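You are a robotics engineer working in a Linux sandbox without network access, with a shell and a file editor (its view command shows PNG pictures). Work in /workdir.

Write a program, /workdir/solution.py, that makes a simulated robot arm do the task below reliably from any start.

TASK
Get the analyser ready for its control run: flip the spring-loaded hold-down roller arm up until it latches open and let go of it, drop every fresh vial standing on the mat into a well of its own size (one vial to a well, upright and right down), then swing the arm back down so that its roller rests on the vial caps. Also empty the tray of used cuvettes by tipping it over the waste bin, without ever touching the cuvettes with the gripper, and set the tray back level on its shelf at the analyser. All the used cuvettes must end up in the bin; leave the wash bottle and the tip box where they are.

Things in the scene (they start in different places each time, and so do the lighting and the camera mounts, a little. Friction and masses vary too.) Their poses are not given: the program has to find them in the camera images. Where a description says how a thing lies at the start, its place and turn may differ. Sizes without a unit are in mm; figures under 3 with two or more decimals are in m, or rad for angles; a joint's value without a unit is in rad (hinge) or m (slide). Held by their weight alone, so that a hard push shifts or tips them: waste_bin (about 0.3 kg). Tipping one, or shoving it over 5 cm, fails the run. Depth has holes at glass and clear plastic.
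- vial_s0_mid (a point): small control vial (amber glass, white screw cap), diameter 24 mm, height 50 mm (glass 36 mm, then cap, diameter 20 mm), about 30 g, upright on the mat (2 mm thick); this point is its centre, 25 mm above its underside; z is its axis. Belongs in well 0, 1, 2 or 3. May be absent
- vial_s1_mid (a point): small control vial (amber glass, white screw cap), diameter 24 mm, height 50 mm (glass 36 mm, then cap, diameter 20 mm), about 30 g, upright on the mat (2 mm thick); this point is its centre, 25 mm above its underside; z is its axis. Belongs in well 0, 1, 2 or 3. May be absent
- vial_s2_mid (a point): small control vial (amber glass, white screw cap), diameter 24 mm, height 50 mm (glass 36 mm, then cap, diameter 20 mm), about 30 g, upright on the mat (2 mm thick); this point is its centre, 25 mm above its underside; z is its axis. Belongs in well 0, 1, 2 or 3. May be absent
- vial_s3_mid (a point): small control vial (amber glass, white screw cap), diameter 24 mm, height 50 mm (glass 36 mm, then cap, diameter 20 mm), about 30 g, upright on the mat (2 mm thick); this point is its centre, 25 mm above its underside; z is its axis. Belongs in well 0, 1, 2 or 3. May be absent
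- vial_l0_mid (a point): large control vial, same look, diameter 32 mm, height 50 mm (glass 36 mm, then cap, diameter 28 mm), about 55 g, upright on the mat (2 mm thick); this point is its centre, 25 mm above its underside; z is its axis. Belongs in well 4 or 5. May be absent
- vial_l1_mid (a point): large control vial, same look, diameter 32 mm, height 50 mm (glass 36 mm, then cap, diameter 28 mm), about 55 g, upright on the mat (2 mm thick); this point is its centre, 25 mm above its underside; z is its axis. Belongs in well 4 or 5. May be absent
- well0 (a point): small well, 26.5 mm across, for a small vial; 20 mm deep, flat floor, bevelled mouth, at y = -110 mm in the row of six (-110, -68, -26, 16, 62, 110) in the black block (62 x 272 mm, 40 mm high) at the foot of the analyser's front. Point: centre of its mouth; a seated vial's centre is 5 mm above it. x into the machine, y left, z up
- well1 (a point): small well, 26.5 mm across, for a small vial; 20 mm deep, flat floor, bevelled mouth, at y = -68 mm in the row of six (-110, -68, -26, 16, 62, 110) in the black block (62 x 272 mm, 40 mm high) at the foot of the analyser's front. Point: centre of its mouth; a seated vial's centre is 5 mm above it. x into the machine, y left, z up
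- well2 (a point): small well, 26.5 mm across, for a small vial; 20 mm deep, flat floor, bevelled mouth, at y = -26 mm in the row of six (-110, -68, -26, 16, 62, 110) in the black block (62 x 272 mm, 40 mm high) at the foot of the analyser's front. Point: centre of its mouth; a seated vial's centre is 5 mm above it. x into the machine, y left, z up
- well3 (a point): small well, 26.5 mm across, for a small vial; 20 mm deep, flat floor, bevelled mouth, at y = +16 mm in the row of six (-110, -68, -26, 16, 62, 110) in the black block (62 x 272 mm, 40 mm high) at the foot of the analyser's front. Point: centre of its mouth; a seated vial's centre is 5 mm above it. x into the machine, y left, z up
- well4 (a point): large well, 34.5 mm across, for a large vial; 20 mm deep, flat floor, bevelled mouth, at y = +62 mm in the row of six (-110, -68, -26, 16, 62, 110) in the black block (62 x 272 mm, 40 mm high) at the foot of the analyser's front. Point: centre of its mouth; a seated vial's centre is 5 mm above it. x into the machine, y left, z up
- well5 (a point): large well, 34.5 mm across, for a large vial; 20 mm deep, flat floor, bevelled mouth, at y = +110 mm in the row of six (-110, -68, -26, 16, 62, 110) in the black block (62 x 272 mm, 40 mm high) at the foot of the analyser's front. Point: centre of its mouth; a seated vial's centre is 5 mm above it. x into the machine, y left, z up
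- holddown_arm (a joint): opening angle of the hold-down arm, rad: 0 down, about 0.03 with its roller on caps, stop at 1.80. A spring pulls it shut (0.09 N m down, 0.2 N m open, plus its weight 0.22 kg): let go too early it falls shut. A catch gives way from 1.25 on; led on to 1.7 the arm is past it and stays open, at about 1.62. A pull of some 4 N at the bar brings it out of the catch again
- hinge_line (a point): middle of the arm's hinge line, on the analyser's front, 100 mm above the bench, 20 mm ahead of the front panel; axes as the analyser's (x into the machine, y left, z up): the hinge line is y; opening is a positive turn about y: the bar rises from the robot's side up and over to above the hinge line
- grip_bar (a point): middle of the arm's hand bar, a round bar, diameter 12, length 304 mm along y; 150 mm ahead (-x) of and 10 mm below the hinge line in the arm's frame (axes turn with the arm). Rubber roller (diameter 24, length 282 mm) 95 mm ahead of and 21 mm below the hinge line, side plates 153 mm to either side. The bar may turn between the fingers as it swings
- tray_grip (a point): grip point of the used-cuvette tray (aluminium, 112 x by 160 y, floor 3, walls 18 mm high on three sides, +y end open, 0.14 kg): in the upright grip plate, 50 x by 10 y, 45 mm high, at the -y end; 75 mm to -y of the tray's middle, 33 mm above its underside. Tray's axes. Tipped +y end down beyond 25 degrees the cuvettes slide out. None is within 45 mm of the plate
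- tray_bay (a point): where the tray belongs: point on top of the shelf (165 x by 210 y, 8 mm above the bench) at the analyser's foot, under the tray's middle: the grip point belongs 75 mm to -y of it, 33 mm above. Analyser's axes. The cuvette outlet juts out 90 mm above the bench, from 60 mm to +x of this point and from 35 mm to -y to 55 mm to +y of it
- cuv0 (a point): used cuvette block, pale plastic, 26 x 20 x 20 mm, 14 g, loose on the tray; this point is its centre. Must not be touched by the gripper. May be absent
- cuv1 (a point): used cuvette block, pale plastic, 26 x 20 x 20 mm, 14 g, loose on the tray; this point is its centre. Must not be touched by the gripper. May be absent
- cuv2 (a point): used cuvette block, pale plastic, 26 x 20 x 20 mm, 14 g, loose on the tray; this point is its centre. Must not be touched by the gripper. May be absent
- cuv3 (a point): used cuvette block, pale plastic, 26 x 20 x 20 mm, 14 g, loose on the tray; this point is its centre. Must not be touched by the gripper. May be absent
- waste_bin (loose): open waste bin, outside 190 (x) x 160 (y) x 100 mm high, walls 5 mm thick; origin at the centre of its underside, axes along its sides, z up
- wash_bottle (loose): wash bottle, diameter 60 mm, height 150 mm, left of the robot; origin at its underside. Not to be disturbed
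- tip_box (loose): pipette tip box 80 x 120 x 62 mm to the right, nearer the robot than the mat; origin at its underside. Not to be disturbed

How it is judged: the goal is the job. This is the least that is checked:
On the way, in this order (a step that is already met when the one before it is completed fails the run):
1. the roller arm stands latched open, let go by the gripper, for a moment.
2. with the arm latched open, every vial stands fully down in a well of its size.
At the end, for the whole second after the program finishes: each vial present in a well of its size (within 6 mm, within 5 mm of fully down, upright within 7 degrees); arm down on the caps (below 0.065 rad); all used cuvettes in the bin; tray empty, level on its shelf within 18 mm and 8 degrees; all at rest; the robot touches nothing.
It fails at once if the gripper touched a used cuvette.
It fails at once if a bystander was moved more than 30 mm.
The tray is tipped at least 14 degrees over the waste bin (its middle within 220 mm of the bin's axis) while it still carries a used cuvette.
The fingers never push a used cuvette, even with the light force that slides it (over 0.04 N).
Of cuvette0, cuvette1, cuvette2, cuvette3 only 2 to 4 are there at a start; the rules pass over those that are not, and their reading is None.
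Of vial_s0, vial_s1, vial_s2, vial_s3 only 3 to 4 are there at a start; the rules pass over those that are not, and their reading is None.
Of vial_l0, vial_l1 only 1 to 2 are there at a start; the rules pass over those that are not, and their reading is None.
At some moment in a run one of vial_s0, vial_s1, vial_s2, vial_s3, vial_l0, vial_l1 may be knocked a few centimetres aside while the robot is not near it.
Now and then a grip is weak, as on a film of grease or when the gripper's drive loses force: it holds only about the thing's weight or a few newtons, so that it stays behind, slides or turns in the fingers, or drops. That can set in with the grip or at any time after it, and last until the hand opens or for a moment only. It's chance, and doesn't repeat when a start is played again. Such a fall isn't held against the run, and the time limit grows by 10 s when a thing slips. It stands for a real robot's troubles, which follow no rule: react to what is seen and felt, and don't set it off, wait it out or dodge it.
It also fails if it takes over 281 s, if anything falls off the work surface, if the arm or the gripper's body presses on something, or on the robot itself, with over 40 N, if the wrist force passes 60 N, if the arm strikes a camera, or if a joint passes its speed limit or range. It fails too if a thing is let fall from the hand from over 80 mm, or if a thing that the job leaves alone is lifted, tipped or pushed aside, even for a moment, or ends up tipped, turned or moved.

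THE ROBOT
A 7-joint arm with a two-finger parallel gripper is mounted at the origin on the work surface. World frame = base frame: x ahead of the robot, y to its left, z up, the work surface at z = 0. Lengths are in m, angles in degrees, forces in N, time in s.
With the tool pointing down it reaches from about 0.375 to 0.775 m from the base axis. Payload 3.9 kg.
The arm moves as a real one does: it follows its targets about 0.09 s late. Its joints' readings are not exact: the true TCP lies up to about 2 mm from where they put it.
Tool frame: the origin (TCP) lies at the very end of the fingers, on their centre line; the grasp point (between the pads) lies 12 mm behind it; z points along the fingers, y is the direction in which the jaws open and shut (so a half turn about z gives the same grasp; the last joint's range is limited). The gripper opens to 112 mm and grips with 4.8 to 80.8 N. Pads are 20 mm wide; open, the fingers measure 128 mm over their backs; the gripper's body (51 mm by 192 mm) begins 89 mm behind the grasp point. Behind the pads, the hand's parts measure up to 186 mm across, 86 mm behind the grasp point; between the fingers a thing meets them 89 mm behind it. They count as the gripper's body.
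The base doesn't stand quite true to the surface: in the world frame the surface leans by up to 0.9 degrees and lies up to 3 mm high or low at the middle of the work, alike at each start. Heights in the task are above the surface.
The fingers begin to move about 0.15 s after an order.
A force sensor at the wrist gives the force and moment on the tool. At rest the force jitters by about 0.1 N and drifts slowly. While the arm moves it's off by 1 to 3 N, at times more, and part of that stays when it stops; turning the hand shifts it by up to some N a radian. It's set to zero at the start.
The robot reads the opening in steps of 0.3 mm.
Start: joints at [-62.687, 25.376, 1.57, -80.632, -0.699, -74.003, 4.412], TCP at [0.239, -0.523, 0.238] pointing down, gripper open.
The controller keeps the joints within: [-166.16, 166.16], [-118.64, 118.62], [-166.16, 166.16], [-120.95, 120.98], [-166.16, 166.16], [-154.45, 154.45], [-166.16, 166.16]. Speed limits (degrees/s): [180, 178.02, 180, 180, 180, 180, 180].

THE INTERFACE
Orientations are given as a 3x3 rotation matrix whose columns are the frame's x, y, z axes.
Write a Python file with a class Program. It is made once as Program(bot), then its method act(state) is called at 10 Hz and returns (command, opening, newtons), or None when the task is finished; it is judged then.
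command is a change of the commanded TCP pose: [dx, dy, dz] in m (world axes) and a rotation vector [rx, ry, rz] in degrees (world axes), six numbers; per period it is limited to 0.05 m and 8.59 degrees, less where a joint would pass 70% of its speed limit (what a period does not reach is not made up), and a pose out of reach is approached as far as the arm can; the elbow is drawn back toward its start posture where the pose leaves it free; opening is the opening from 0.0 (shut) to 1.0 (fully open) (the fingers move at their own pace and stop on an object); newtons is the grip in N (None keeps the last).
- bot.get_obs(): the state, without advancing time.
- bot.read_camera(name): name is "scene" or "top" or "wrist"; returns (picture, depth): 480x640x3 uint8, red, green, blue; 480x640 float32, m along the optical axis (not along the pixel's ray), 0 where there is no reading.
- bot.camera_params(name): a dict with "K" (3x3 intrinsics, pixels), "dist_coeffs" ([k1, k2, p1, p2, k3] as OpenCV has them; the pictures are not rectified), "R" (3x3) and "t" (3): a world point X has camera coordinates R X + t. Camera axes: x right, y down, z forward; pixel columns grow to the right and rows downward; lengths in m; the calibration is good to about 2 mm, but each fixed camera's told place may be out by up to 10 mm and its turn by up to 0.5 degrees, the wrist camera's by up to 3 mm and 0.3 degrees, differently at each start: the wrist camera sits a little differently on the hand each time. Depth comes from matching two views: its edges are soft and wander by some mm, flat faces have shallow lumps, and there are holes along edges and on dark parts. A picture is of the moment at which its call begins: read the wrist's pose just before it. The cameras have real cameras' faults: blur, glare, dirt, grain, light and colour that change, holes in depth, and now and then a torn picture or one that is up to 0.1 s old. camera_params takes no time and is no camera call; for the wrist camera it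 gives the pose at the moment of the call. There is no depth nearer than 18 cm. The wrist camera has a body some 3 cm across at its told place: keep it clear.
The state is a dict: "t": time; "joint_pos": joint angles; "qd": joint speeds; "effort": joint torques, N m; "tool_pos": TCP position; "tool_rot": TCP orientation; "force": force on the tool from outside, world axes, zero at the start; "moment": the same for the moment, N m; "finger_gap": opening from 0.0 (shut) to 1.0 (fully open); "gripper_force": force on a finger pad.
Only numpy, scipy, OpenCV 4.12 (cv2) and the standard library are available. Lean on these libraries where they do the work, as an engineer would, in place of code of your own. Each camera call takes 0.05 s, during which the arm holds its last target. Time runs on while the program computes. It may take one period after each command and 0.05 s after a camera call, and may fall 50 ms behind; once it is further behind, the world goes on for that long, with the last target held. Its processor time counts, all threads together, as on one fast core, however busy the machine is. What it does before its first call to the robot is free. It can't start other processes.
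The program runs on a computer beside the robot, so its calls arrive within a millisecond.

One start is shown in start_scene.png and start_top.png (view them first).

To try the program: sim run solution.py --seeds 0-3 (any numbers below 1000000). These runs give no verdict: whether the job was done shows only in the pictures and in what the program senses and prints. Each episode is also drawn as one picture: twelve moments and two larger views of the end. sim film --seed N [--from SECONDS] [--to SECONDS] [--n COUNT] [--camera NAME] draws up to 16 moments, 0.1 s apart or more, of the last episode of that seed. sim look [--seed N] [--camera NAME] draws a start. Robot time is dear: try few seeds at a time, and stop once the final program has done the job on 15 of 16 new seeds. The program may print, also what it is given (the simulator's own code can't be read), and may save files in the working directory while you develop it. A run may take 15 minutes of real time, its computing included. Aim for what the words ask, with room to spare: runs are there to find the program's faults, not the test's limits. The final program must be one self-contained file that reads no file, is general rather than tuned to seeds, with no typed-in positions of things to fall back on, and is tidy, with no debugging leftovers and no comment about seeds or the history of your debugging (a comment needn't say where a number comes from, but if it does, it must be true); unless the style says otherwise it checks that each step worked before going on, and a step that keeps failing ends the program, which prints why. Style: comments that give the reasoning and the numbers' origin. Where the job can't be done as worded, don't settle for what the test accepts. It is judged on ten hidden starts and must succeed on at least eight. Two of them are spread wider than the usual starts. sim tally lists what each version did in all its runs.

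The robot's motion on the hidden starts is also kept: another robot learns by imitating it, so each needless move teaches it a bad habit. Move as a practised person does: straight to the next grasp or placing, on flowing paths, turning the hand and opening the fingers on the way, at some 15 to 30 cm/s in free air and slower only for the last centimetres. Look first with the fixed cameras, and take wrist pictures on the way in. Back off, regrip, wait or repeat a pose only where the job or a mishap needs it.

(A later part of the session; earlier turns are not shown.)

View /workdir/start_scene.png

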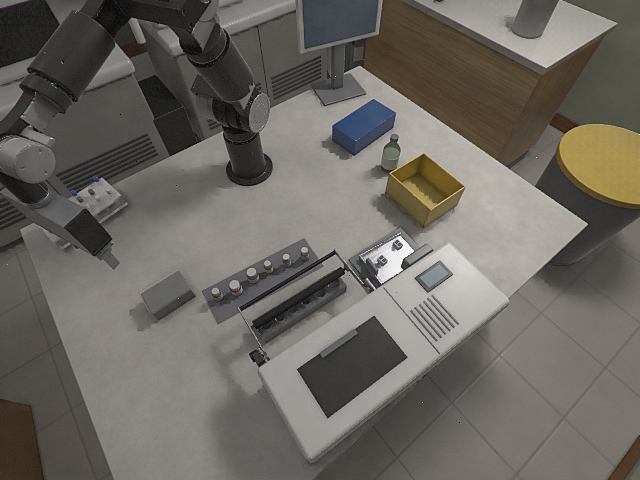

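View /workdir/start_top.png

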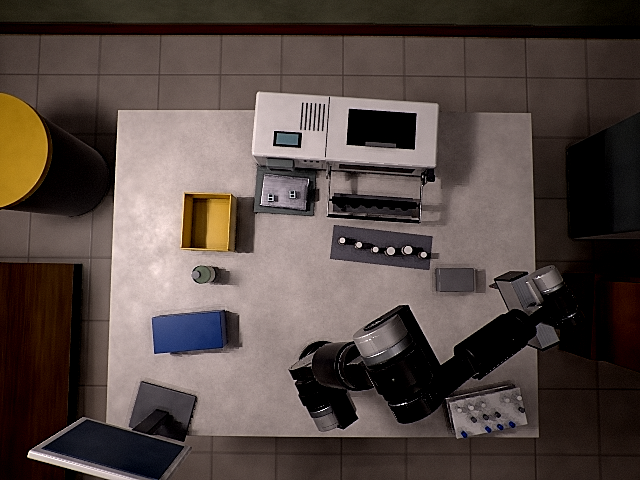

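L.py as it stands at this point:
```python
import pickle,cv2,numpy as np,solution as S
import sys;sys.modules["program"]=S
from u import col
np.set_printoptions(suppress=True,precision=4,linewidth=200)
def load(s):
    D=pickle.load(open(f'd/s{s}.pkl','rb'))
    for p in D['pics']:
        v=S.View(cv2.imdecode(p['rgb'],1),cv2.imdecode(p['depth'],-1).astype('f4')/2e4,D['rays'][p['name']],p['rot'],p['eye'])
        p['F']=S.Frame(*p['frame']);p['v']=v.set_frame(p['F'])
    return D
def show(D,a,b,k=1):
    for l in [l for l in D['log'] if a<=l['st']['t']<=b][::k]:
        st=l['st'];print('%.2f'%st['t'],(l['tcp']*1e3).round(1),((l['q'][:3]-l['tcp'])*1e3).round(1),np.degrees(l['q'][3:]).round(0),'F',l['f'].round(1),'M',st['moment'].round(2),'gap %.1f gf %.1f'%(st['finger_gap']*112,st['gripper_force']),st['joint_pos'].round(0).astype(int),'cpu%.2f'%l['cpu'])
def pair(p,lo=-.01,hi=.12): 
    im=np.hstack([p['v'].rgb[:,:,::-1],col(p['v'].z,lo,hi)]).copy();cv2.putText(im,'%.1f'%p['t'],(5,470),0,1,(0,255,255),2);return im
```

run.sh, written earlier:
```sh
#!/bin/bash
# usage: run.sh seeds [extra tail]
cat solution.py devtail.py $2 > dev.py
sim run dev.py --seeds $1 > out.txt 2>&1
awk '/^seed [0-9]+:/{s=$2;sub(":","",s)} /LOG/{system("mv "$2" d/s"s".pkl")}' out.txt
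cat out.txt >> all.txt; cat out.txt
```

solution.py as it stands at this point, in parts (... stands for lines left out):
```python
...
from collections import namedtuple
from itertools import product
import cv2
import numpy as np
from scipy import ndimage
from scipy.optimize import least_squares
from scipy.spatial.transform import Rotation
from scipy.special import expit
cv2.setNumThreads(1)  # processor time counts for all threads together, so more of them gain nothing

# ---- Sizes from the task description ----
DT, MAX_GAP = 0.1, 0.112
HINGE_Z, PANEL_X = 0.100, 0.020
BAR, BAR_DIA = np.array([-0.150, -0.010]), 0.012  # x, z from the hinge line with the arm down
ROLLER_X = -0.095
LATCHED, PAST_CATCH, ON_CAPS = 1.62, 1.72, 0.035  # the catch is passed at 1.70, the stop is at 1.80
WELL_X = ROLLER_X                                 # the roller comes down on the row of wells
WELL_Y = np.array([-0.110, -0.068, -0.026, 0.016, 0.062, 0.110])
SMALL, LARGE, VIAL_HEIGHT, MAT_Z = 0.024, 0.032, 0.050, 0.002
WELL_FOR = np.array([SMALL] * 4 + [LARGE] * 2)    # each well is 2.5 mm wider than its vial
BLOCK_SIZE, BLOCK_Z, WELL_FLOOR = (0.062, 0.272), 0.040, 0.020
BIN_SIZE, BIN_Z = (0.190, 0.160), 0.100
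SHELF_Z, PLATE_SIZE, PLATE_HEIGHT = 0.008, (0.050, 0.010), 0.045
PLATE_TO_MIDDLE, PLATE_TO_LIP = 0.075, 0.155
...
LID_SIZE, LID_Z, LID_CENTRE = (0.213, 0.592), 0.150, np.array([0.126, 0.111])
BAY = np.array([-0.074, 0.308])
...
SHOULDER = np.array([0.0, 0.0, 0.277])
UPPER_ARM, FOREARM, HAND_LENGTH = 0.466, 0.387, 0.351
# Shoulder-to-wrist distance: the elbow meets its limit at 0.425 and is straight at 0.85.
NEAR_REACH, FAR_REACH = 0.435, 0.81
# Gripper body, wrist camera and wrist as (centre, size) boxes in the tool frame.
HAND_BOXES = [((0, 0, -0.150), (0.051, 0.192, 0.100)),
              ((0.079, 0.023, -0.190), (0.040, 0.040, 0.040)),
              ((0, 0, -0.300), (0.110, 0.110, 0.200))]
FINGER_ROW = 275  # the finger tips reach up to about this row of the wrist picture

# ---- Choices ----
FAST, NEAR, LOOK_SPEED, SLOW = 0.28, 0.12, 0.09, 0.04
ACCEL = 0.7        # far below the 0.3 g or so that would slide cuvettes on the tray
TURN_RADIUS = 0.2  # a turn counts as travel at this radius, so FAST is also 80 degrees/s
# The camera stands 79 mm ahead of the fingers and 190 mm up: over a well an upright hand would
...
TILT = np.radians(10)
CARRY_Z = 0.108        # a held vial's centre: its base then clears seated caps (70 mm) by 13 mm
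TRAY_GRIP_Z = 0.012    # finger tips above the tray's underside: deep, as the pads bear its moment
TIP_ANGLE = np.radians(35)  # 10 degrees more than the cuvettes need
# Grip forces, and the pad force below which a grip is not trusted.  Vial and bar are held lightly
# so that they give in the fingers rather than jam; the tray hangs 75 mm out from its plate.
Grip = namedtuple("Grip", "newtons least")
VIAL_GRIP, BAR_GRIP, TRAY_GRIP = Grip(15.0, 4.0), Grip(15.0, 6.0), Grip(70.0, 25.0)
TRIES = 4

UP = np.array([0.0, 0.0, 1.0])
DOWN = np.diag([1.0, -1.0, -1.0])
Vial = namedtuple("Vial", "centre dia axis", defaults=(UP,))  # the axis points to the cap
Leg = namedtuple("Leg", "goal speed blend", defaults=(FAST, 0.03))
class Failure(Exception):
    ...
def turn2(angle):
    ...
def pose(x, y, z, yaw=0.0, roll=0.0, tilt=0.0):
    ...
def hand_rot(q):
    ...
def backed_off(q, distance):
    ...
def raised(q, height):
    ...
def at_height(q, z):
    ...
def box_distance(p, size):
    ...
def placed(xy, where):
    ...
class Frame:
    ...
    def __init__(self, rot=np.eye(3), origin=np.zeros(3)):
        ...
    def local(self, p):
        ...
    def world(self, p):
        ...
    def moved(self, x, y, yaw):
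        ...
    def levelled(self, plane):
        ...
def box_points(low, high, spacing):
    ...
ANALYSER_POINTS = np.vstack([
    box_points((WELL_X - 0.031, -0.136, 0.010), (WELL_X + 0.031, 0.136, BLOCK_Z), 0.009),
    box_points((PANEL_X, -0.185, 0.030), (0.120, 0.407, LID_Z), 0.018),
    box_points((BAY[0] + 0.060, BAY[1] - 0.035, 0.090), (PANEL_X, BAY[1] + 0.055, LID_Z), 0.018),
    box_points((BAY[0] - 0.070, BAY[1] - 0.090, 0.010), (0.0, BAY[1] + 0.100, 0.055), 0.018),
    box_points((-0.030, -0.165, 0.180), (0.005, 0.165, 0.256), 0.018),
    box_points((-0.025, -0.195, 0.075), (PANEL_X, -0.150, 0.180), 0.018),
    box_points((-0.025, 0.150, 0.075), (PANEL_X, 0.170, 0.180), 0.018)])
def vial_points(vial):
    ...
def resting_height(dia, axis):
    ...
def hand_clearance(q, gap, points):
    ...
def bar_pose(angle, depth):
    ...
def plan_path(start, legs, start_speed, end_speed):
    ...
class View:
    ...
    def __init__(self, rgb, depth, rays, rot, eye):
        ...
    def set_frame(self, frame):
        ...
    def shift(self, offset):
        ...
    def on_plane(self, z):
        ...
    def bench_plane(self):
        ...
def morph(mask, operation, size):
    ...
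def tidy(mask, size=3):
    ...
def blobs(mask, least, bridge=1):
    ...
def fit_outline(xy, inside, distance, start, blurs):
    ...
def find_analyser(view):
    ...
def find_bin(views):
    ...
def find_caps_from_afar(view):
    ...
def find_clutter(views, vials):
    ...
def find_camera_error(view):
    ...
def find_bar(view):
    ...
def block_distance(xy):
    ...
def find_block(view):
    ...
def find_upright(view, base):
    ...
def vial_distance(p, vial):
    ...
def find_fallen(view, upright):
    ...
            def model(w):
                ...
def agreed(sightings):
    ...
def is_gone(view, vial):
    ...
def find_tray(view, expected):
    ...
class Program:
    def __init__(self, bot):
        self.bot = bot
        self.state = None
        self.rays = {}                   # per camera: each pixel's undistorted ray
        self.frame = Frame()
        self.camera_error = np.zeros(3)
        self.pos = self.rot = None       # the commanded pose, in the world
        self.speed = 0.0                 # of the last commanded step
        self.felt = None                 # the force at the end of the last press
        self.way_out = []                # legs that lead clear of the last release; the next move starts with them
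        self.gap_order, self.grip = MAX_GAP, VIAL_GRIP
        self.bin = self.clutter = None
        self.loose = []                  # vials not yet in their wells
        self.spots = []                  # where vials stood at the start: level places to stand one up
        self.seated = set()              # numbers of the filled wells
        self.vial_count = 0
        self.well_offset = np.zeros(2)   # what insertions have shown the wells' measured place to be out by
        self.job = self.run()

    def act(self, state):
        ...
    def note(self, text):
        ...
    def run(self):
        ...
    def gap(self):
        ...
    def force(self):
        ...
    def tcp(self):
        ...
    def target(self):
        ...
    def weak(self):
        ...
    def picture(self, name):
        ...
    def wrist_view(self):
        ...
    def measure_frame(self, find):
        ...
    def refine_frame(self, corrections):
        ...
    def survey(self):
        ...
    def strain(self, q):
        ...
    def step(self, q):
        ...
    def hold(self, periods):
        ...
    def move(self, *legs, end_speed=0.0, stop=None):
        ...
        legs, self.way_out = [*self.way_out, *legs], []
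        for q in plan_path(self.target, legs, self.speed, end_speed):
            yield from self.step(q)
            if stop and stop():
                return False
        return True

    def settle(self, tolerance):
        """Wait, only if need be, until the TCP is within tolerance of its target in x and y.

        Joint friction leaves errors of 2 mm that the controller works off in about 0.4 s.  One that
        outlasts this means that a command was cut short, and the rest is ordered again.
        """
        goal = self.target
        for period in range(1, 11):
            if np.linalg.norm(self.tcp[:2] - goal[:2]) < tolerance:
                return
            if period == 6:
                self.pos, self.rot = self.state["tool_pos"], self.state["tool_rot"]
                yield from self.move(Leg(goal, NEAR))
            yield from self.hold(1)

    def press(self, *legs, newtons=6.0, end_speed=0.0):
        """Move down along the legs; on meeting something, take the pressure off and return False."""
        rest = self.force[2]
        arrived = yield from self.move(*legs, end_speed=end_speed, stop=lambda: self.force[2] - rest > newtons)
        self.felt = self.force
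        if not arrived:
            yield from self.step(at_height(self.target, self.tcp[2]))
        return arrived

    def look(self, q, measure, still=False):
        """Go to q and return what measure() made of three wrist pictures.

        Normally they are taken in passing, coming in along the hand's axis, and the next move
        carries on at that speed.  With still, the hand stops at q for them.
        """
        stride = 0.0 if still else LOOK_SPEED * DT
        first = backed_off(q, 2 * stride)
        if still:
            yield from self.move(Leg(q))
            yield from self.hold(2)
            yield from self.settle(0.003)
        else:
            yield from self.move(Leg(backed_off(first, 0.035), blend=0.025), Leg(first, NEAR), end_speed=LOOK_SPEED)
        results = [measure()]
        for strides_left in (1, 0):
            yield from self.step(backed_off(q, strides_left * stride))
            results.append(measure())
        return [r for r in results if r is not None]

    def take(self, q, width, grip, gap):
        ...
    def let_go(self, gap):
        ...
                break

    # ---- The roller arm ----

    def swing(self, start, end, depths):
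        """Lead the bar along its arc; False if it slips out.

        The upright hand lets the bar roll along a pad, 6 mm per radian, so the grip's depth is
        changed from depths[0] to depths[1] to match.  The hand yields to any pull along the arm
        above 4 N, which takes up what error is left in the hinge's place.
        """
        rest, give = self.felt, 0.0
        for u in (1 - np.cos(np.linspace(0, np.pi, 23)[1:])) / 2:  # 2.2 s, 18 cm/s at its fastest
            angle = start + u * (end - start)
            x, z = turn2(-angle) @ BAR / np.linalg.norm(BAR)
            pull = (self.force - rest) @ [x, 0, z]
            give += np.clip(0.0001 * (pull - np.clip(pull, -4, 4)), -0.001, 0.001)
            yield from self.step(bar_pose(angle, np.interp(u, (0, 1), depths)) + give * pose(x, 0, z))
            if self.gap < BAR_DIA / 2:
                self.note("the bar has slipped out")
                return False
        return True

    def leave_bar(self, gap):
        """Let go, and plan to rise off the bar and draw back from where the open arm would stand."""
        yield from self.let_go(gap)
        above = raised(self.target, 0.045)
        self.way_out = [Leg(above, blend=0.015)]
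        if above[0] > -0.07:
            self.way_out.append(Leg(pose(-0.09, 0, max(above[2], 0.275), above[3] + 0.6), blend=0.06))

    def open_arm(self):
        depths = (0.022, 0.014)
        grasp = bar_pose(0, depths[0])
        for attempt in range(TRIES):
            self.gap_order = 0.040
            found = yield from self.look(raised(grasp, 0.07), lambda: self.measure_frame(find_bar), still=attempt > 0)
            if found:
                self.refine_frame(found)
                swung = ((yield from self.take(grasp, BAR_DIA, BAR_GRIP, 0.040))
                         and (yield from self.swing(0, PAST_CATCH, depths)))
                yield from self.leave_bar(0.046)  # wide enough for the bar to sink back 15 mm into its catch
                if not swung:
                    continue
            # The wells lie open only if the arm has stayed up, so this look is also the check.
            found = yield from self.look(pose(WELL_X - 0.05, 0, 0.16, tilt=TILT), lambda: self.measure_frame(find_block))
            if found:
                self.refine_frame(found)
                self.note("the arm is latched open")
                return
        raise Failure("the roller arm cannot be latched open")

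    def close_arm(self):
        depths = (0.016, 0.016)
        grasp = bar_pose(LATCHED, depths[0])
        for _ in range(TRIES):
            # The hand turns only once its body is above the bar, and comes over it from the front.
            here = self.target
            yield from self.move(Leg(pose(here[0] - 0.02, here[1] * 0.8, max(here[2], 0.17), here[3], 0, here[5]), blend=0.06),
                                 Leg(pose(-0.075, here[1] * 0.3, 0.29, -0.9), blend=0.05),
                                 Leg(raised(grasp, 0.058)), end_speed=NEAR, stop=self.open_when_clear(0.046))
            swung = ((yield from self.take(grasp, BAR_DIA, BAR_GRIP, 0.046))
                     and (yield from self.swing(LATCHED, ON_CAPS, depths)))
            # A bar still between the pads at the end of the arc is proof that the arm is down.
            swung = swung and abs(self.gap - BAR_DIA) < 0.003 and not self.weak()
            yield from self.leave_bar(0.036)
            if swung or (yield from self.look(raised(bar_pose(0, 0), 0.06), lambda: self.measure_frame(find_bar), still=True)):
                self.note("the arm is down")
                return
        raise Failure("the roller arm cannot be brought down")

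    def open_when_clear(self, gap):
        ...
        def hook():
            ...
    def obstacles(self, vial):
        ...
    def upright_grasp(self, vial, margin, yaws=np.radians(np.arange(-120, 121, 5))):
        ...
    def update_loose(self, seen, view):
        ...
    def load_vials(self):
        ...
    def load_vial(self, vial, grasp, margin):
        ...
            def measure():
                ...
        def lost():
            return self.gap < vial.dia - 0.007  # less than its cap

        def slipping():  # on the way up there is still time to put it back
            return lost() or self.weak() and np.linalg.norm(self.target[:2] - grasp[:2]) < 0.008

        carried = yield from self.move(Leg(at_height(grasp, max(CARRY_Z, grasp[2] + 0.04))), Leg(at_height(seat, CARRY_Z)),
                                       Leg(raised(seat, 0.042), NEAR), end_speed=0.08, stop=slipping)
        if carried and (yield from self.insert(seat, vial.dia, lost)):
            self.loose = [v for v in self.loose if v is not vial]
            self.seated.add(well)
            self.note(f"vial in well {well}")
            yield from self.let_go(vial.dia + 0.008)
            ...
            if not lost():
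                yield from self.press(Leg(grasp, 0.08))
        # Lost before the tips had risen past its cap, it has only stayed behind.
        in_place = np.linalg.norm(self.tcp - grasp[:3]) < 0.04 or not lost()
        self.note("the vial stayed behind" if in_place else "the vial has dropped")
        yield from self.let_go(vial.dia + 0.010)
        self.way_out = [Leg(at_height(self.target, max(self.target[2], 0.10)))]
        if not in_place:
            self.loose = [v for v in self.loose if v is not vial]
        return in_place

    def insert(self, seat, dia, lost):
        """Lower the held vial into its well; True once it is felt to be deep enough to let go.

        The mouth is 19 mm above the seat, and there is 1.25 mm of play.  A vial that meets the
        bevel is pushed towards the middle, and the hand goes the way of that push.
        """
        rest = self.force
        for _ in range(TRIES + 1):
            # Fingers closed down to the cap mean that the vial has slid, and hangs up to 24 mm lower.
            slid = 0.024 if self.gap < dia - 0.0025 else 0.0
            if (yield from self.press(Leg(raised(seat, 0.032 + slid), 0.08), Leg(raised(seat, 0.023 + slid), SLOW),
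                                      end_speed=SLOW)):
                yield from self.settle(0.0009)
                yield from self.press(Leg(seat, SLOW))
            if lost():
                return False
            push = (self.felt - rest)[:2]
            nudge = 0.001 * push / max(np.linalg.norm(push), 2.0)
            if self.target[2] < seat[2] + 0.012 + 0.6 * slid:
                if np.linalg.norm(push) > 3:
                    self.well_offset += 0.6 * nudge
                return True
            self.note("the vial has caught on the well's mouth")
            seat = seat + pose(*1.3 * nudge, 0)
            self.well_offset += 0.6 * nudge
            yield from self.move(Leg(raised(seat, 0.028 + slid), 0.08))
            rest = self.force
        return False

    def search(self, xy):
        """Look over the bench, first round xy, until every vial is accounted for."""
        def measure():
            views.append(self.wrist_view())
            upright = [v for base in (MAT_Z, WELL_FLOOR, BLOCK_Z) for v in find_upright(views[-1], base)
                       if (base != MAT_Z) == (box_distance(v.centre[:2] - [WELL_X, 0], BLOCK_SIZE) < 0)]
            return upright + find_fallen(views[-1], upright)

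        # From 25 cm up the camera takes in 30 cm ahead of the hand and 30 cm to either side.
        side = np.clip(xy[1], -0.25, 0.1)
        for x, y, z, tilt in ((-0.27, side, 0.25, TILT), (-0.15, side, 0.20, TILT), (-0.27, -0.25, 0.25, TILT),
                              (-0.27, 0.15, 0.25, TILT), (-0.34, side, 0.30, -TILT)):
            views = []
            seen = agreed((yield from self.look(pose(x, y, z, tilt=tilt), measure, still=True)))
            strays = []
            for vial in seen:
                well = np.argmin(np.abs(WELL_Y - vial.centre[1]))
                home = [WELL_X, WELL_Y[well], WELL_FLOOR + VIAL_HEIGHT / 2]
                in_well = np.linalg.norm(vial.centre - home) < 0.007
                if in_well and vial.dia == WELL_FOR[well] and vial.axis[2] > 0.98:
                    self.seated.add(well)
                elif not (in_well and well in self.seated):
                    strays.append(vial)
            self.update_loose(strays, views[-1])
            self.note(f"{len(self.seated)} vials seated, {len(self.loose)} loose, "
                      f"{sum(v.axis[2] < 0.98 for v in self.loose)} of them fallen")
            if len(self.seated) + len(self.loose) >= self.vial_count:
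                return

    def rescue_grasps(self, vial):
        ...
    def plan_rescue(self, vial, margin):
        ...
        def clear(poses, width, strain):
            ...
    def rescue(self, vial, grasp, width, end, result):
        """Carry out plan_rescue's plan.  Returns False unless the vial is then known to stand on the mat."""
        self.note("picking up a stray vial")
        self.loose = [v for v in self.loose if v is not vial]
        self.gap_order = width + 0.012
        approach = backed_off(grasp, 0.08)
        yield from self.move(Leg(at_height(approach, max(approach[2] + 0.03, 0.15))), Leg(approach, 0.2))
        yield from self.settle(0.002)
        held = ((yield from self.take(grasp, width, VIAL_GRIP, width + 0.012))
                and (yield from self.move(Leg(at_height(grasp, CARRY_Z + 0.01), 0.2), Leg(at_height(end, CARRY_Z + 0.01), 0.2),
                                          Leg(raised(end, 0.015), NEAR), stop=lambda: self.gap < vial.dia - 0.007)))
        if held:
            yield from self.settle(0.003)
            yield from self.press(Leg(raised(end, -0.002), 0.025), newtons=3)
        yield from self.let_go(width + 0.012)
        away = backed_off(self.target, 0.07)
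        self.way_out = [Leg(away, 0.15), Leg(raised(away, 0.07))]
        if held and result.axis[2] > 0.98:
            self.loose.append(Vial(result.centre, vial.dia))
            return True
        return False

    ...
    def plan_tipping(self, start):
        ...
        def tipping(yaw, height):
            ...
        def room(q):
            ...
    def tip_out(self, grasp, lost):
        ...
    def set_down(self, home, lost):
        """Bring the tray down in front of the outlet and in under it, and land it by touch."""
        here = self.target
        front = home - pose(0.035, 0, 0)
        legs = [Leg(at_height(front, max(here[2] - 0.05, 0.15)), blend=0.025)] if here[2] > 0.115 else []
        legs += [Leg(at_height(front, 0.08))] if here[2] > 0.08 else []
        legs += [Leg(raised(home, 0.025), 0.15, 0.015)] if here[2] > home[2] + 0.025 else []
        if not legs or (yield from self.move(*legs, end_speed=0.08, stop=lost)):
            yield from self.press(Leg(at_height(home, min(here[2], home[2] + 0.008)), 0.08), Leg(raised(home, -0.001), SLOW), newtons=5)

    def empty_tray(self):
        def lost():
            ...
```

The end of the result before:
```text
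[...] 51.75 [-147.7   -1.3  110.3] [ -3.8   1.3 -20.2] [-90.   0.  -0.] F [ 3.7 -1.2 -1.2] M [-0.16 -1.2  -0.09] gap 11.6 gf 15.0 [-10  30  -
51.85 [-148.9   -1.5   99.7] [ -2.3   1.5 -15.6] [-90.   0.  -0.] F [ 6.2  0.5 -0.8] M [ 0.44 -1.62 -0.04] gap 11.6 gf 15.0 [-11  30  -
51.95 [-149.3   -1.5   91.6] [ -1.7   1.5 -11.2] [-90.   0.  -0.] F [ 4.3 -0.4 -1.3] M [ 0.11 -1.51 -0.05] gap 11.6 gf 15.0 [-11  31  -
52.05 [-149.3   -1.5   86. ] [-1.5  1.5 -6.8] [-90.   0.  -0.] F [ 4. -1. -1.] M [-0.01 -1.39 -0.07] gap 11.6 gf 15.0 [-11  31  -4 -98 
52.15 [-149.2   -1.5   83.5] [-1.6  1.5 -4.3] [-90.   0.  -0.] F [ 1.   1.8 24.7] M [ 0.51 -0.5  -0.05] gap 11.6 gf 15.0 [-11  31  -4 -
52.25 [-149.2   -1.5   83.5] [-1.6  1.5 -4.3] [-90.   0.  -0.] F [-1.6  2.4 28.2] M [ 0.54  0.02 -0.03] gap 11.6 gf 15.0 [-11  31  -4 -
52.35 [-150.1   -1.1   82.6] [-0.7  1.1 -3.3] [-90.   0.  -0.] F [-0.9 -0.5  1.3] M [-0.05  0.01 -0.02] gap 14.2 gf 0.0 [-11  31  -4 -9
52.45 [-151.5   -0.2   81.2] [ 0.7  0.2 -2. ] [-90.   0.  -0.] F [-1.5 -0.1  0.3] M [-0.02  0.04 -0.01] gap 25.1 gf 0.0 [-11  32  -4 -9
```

```bash
cd /workdir; python3 - <<'E'
s=open('/workdir/solution.py').read()
def rep(a,b):
    global s
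    assert s.count(a)==1,(s.count(a),a)
    s=s.replace(a,b)
def span(a,b,new):
    global s
    i=s.index(a);j=s.index(b,i);s=s[:i]+new+s[j:]
span("    def insert(self","    def search(self",'''    def insert(self, seat, dia, lost):
        """Lower the held vial into its well; True once it is felt to be deep enough to let go.

        The mouth is 19 mm above the seat and leaves 1.25 mm of play.  The descent is slow, so that
        the arm's tracking error dies down before the mouth, and unbroken, as joints that have
        stopped start again with a jerk.  If the vial meets the bevel, the hand goes the way it is pushed.
        """
        rest, q, stuck = self.force, self.target, 0
        while q[2] > seat[2] and not lost():
            push = self.force - rest
            sideways = np.linalg.norm(push[:2])
            if sideways > 3.5:  # more than the sensor's error in motion
                q[:2] += push[:2] * min(0.0001, 0.0006 / sideways)
            # Fingers closed down to the cap mean that the vial has slid and meets the floor early.
            deep = seat[2] + (0.026 if self.gap < dia - 0.0025 else 0.011)
            if push[2] < 5:
                q[2] = max(seat[2], q[2] - (0.0035 if q[2] > seat[2] + 0.010 else 0.005))
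            elif self.tcp[2] < deep:
                yield from self.step(at_height(q, self.tcp[2]))
                break
            else:
                q[2], stuck = self.tcp[2] - 0.001, stuck + 1
                if stuck > 12:
                    self.note("the vial does not go into its well")
                    return False
            yield from self.step(q)
        self.well_offset += 0.4 * np.clip(q[:2] - seat[:2], -0.002, 0.002) * (not lost())
        return not lost()

''')
rep("Leg(raised(seat, 0.042), NEAR), end_speed=0.08, stop=slipping)","Leg(raised(seat, 0.033), NEAR), end_speed=SLOW, stop=slipping)")
rep("        self.well_offset = np.zeros(2)   # what insertions have shown the wells' measured place to be out by","        self.well_offset = WELL_BIAS.copy()  # refined whenever a well pushes a vial aside")
rep("FINGER_ROW = 275","""# A well's middle as felt with a held vial, less its place in the wrist pictures (mean of trials).
WELL_BIAS = np.array([0.0007, -0.0011])
FINGER_ROW = 275""")
span("    def settle(self","    def press(self",'''    def settle(self):
        """Wait, only if need be, until the TCP is within 3 mm of its target.

        The controller works off its errors in about 0.4 s.  One that outlasts this means that a
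        command was cut short, and the rest is ordered again.
        """
        goal = self.target
        for period in range(10):
            if np.linalg.norm(self.tcp - goal[:3]) < 0.003:
                return
            if period == 6:
                self.pos, self.rot = self.state["tool_pos"], self.state["tool_rot"]
                yield from self.move(Leg(goal, NEAR))
            yield from self.hold(1)

''')
s=s.replace("self.settle(0.003)","self.settle()").replace("self.settle(0.002)","self.settle()")
rep("depths = (0.022, 0.014)","depths = (0.016, 0.011)")
rep("depths = (0.016, 0.016)","depths = (0.014, 0.012)")
rep("LATCHED, PAST_CATCH, ON_CAPS = 1.62, 1.72, 0.035  # the catch is passed at 1.70, the stop is at 1.80",
    "LATCHED, PAST_CATCH = 1.62, 1.72                  # the catch is passed at 1.70, the stop is at 1.80\nOVER_CAPS = 0.055                                 # let go here, the roller sinks 2 mm onto the caps")
rep("swing(LATCHED, ON_CAPS","swing(LATCHED, OVER_CAPS")
rep("Grip(15.0, 6.0)","Grip(12.0, 5.0)")
rep("""        The upright hand lets the bar roll along a pad, 6 mm per radian, so the grip's depth is
        changed from depths[0] to depths[1] to match.""","""        Turning between the upright fingers, the bar rolls some millimetres towards their tips, so the
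        grip's depth goes from depths[0] to depths[1]; beyond 20 mm it would hook behind the pads.
       """)
rep("""                self.note("the bar has slipped out")
                return False
""","""                self.note("the bar has slipped out")
                return False
            if end < angle < 0.12 and self.force[2] - rest[2] > 6:  # the roller has met the caps
                break
""")
rep("yield from self.press(Leg(at_height(home, min(here[2], home[2] + 0.008)), 0.08), Leg(raised(home, -0.001), SLOW), newtons=5)",
    "yield from self.press(Leg(at_height(home, min(here[2], home[2] + 0.012)), 0.08, 0.004),\n                                  Leg(raised(home, 0.0005), SLOW), newtons=5)")
rep("""    def press(self, *legs, newtons=6.0, end_speed=0.0):""","""    def press(self, *legs, newtons=6.0):""")
rep("self.move(*legs, end_speed=end_speed, stop=lambda: self.force","self.move(*legs, stop=lambda: self.force")
# re-measure wells after a jam
rep("""            found = yield from self.look(pose(WELL_X - 0.05, 0, 0.16, tilt=TILT), lambda: self.measure_frame(find_block))
            if found:
                self.refine_frame(found)
                self.note""","""            if (yield from self.locate_wells()):
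                self.note""")
rep("""    def open_arm(self):""",'''    def locate_wells(self):
        """Fix the frame on the block, with the hand turned as it will be over the wells."""
        found = yield from self.look(pose(WELL_X - 0.05, 0, 0.16, tilt=TILT), lambda: self.measure_frame(find_block))
        if found:
            self.refine_frame(found)
        return bool(found)

    def open_arm(self):''')
rep("""        if not in_place:
            self.loose = [v for v in self.loose if v is not vial]
        return in_place""","""        if not in_place:
            self.loose = [v for v in self.loose if v is not vial]
        elif carried and not (yield from self.locate_wells()):  # it jammed: were the wells badly measured?
            raise Failure("the wells can no longer be seen")
        return in_place""")
open('/workdir/solution.py','w').write(s)
E
cat > summ.py <<'E'
import sys
from L import *
for s in sys.argv[1:]:
    D=load(s);Lg=D['log'];F=np.array([l['f'] for l in Lg]);out=[]
    # force excursions relative to running median
    from scipy.ndimage import median_filter
    d=np.linalg.norm(F-median_filter(F,(21,1)),axis=1)
    for i in range(1,len(d)-1):
        if d[i]>7 and d[i]>=d[max(0,i-5):i+6].max(): out.append('%.1f:%dN@z%d'%(Lg[i]['st']['t'],d[i],Lg[i]['tcp'][2]*1e3))
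    w=[];on=False
    for a,l in zip(Lg,Lg[1:]):
        st=l['st'];x=l['go']==0 and a['go']==0 and .2<st['gripper_force']<.75*l['grip'][0] and abs(st['finger_gap']-a['st']['finger_gap'])<.02
        if x and not on:w.append('%.1f:%.1f/%d'%(st['t'],st['gripper_force'],l['grip'][0]))
        on=x
    q=np.array([l['st']['joint_pos'] for l in Lg])
    print(s,'bumps',out,'weak',w,'q4 %.0f..%.0f q3 %.0f q7 %.0f'%(q[:,3].min(),q[:,3].max(),abs(q[:,2]).max(),abs(q[:,6]).max()))
E
./run.sh 6,7,8,9; python3 summ.py 6 7 8 9
```

```text
seed 6: ran (65.04 s, 0.24 s of it while the program computed)
  peaks (forces smoothed over 0.04 s; joint_speed as a share of its limit): {'wrist_N': 29.15, 'joint_speed': 0.49}
  printed:
      0.0 s  found the analyser, the bin and 6 vials
      9.3 s  the arm is latched open
     14.2 s  vial in well 1
     19.5 s  vial in well 0
     24.9 s  vial in well 2
     31.2 s  vial in well 4
     38.9 s  vial in well 5
     45.9 s  vial in well 3
     52.0 s  the arm is down
     63.5 s  the tray is empty and back on its shelf
     63.5 s  done
    LOG d/r21108545.pkl
seed 7: ran (64.45 s, 0.25 s of it while the program computed)
  peaks (forces smoothed over 0.04 s; joint_speed as a share of its limit): {'wrist_N': 29.21, 'joint_speed': 0.51}
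  printed:
      0.0 s  found the analyser, the bin and 6 vials
      9.2 s  the arm is latched open
     16.4 s  vial in well 4
     21.8 s  vial in well 1
     27.2 s  vial in well 0
     32.9 s  vial in well 5
     39.2 s  vial in well 2
     45.5 s  vial in well 3
     51.6 s  the arm is down
     62.9 s  the tray is empty and back on its shelf
     62.9 s  done
    LOG d/r30974742.pkl
seed 8: ran (56.17 s, 0.22 s of it while the program computed)
  peaks (forces smoothed over 0.04 s; joint_speed as a share of its limit): {'wrist_N': 28.12, 'joint_speed': 0.55}
  printed:
      0.0 s  found the analyser, the bin and 4 vials
      9.3 s  the arm is latched open
     13.8 s  vial in well 0
     19.3 s  vial in well 1
     21.7 s  a vial has been moved
     26.9 s  vial in well 2
     33.2 s  vial in well 4
     39.3 s  the arm is down
     54.6 s  the tray is empty and back on its shelf
     54.6 s  done
    LOG d/r9232712.pkl
seed 9: ran (60.73 s, 0.28 s of it while the program computed)
  peaks (forces smoothed over 0.04 s; joint_speed as a share of its limit): {'wrist_N': 31.49, 'joint_speed': 0.47}
  printed:
      0.0 s  found the analyser, the bin and 5 vials
      9.1 s  the arm is latched open
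     14.0 s  vial in well 3
     19.7 s  vial in well 4
     25.2 s  vial in well 0
     31.0 s  vial in well 1
     32.7 s  a vial has been moved
     34.2 s  4 vials seated, 0 loose, 0 of them fallen
     35.7 s  4 vials seated, 0 loose, 0 of them fallen
     37.5 s  4 vials seated, 0 loose, 0 of them fallen
     40.0 s  4 vials seated, 0 loose, 0 of them fallen
     41.7 s  4 vials seated, 0 loose, 0 of them fallen
     47.4 s  the arm is down
     59.1 s  the tray is empty and back on its shelf
     59.1 s  done
    LOG d/r47222979.pkl
seed 6 drawn, picture: /workdir/pics/film_22_6.png
seed 7 drawn, picture: /workdir/pics/film_22_7.png
seed 8 drawn, picture: /workdir/pics/film_22_8.png
seed 9 drawn, picture: /workdir/pics/film_22_9.png
4 run
6 bumps ['5.3:25N@z185', '6.3:9N@z236', '35.9:7N@z26', '43.1:7N@z26', '49.8:12N@z233'] weak ['12.2:8.7/15', '17.6:6.2/15'] q4 -118..-57 q3 11 q7 87
7 bumps ['5.2:21N@z185', '6.3:8N@z236', '16.4:29N@z50', '36.8:7N@z26', '49.4:11N@z233'] weak ['13.8:8.0/15'] q4 -117..-52 q3 16 q7 128
8 bumps ['5.3:22N@z184', '6.3:9N@z237', '37.0:13N@z233'] weak ['43.4:23.8/70'] q4 -121..-57 q3 20 q7 84
9 bumps ['5.1:21N@z184', '6.2:7N@z236', '31.1:30N@z50', '44.9:8N@z234', '47.0:9N@z88'] weak ['28.7:6.2/15'] q4 -119..-47 q3 13 q7 78
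```

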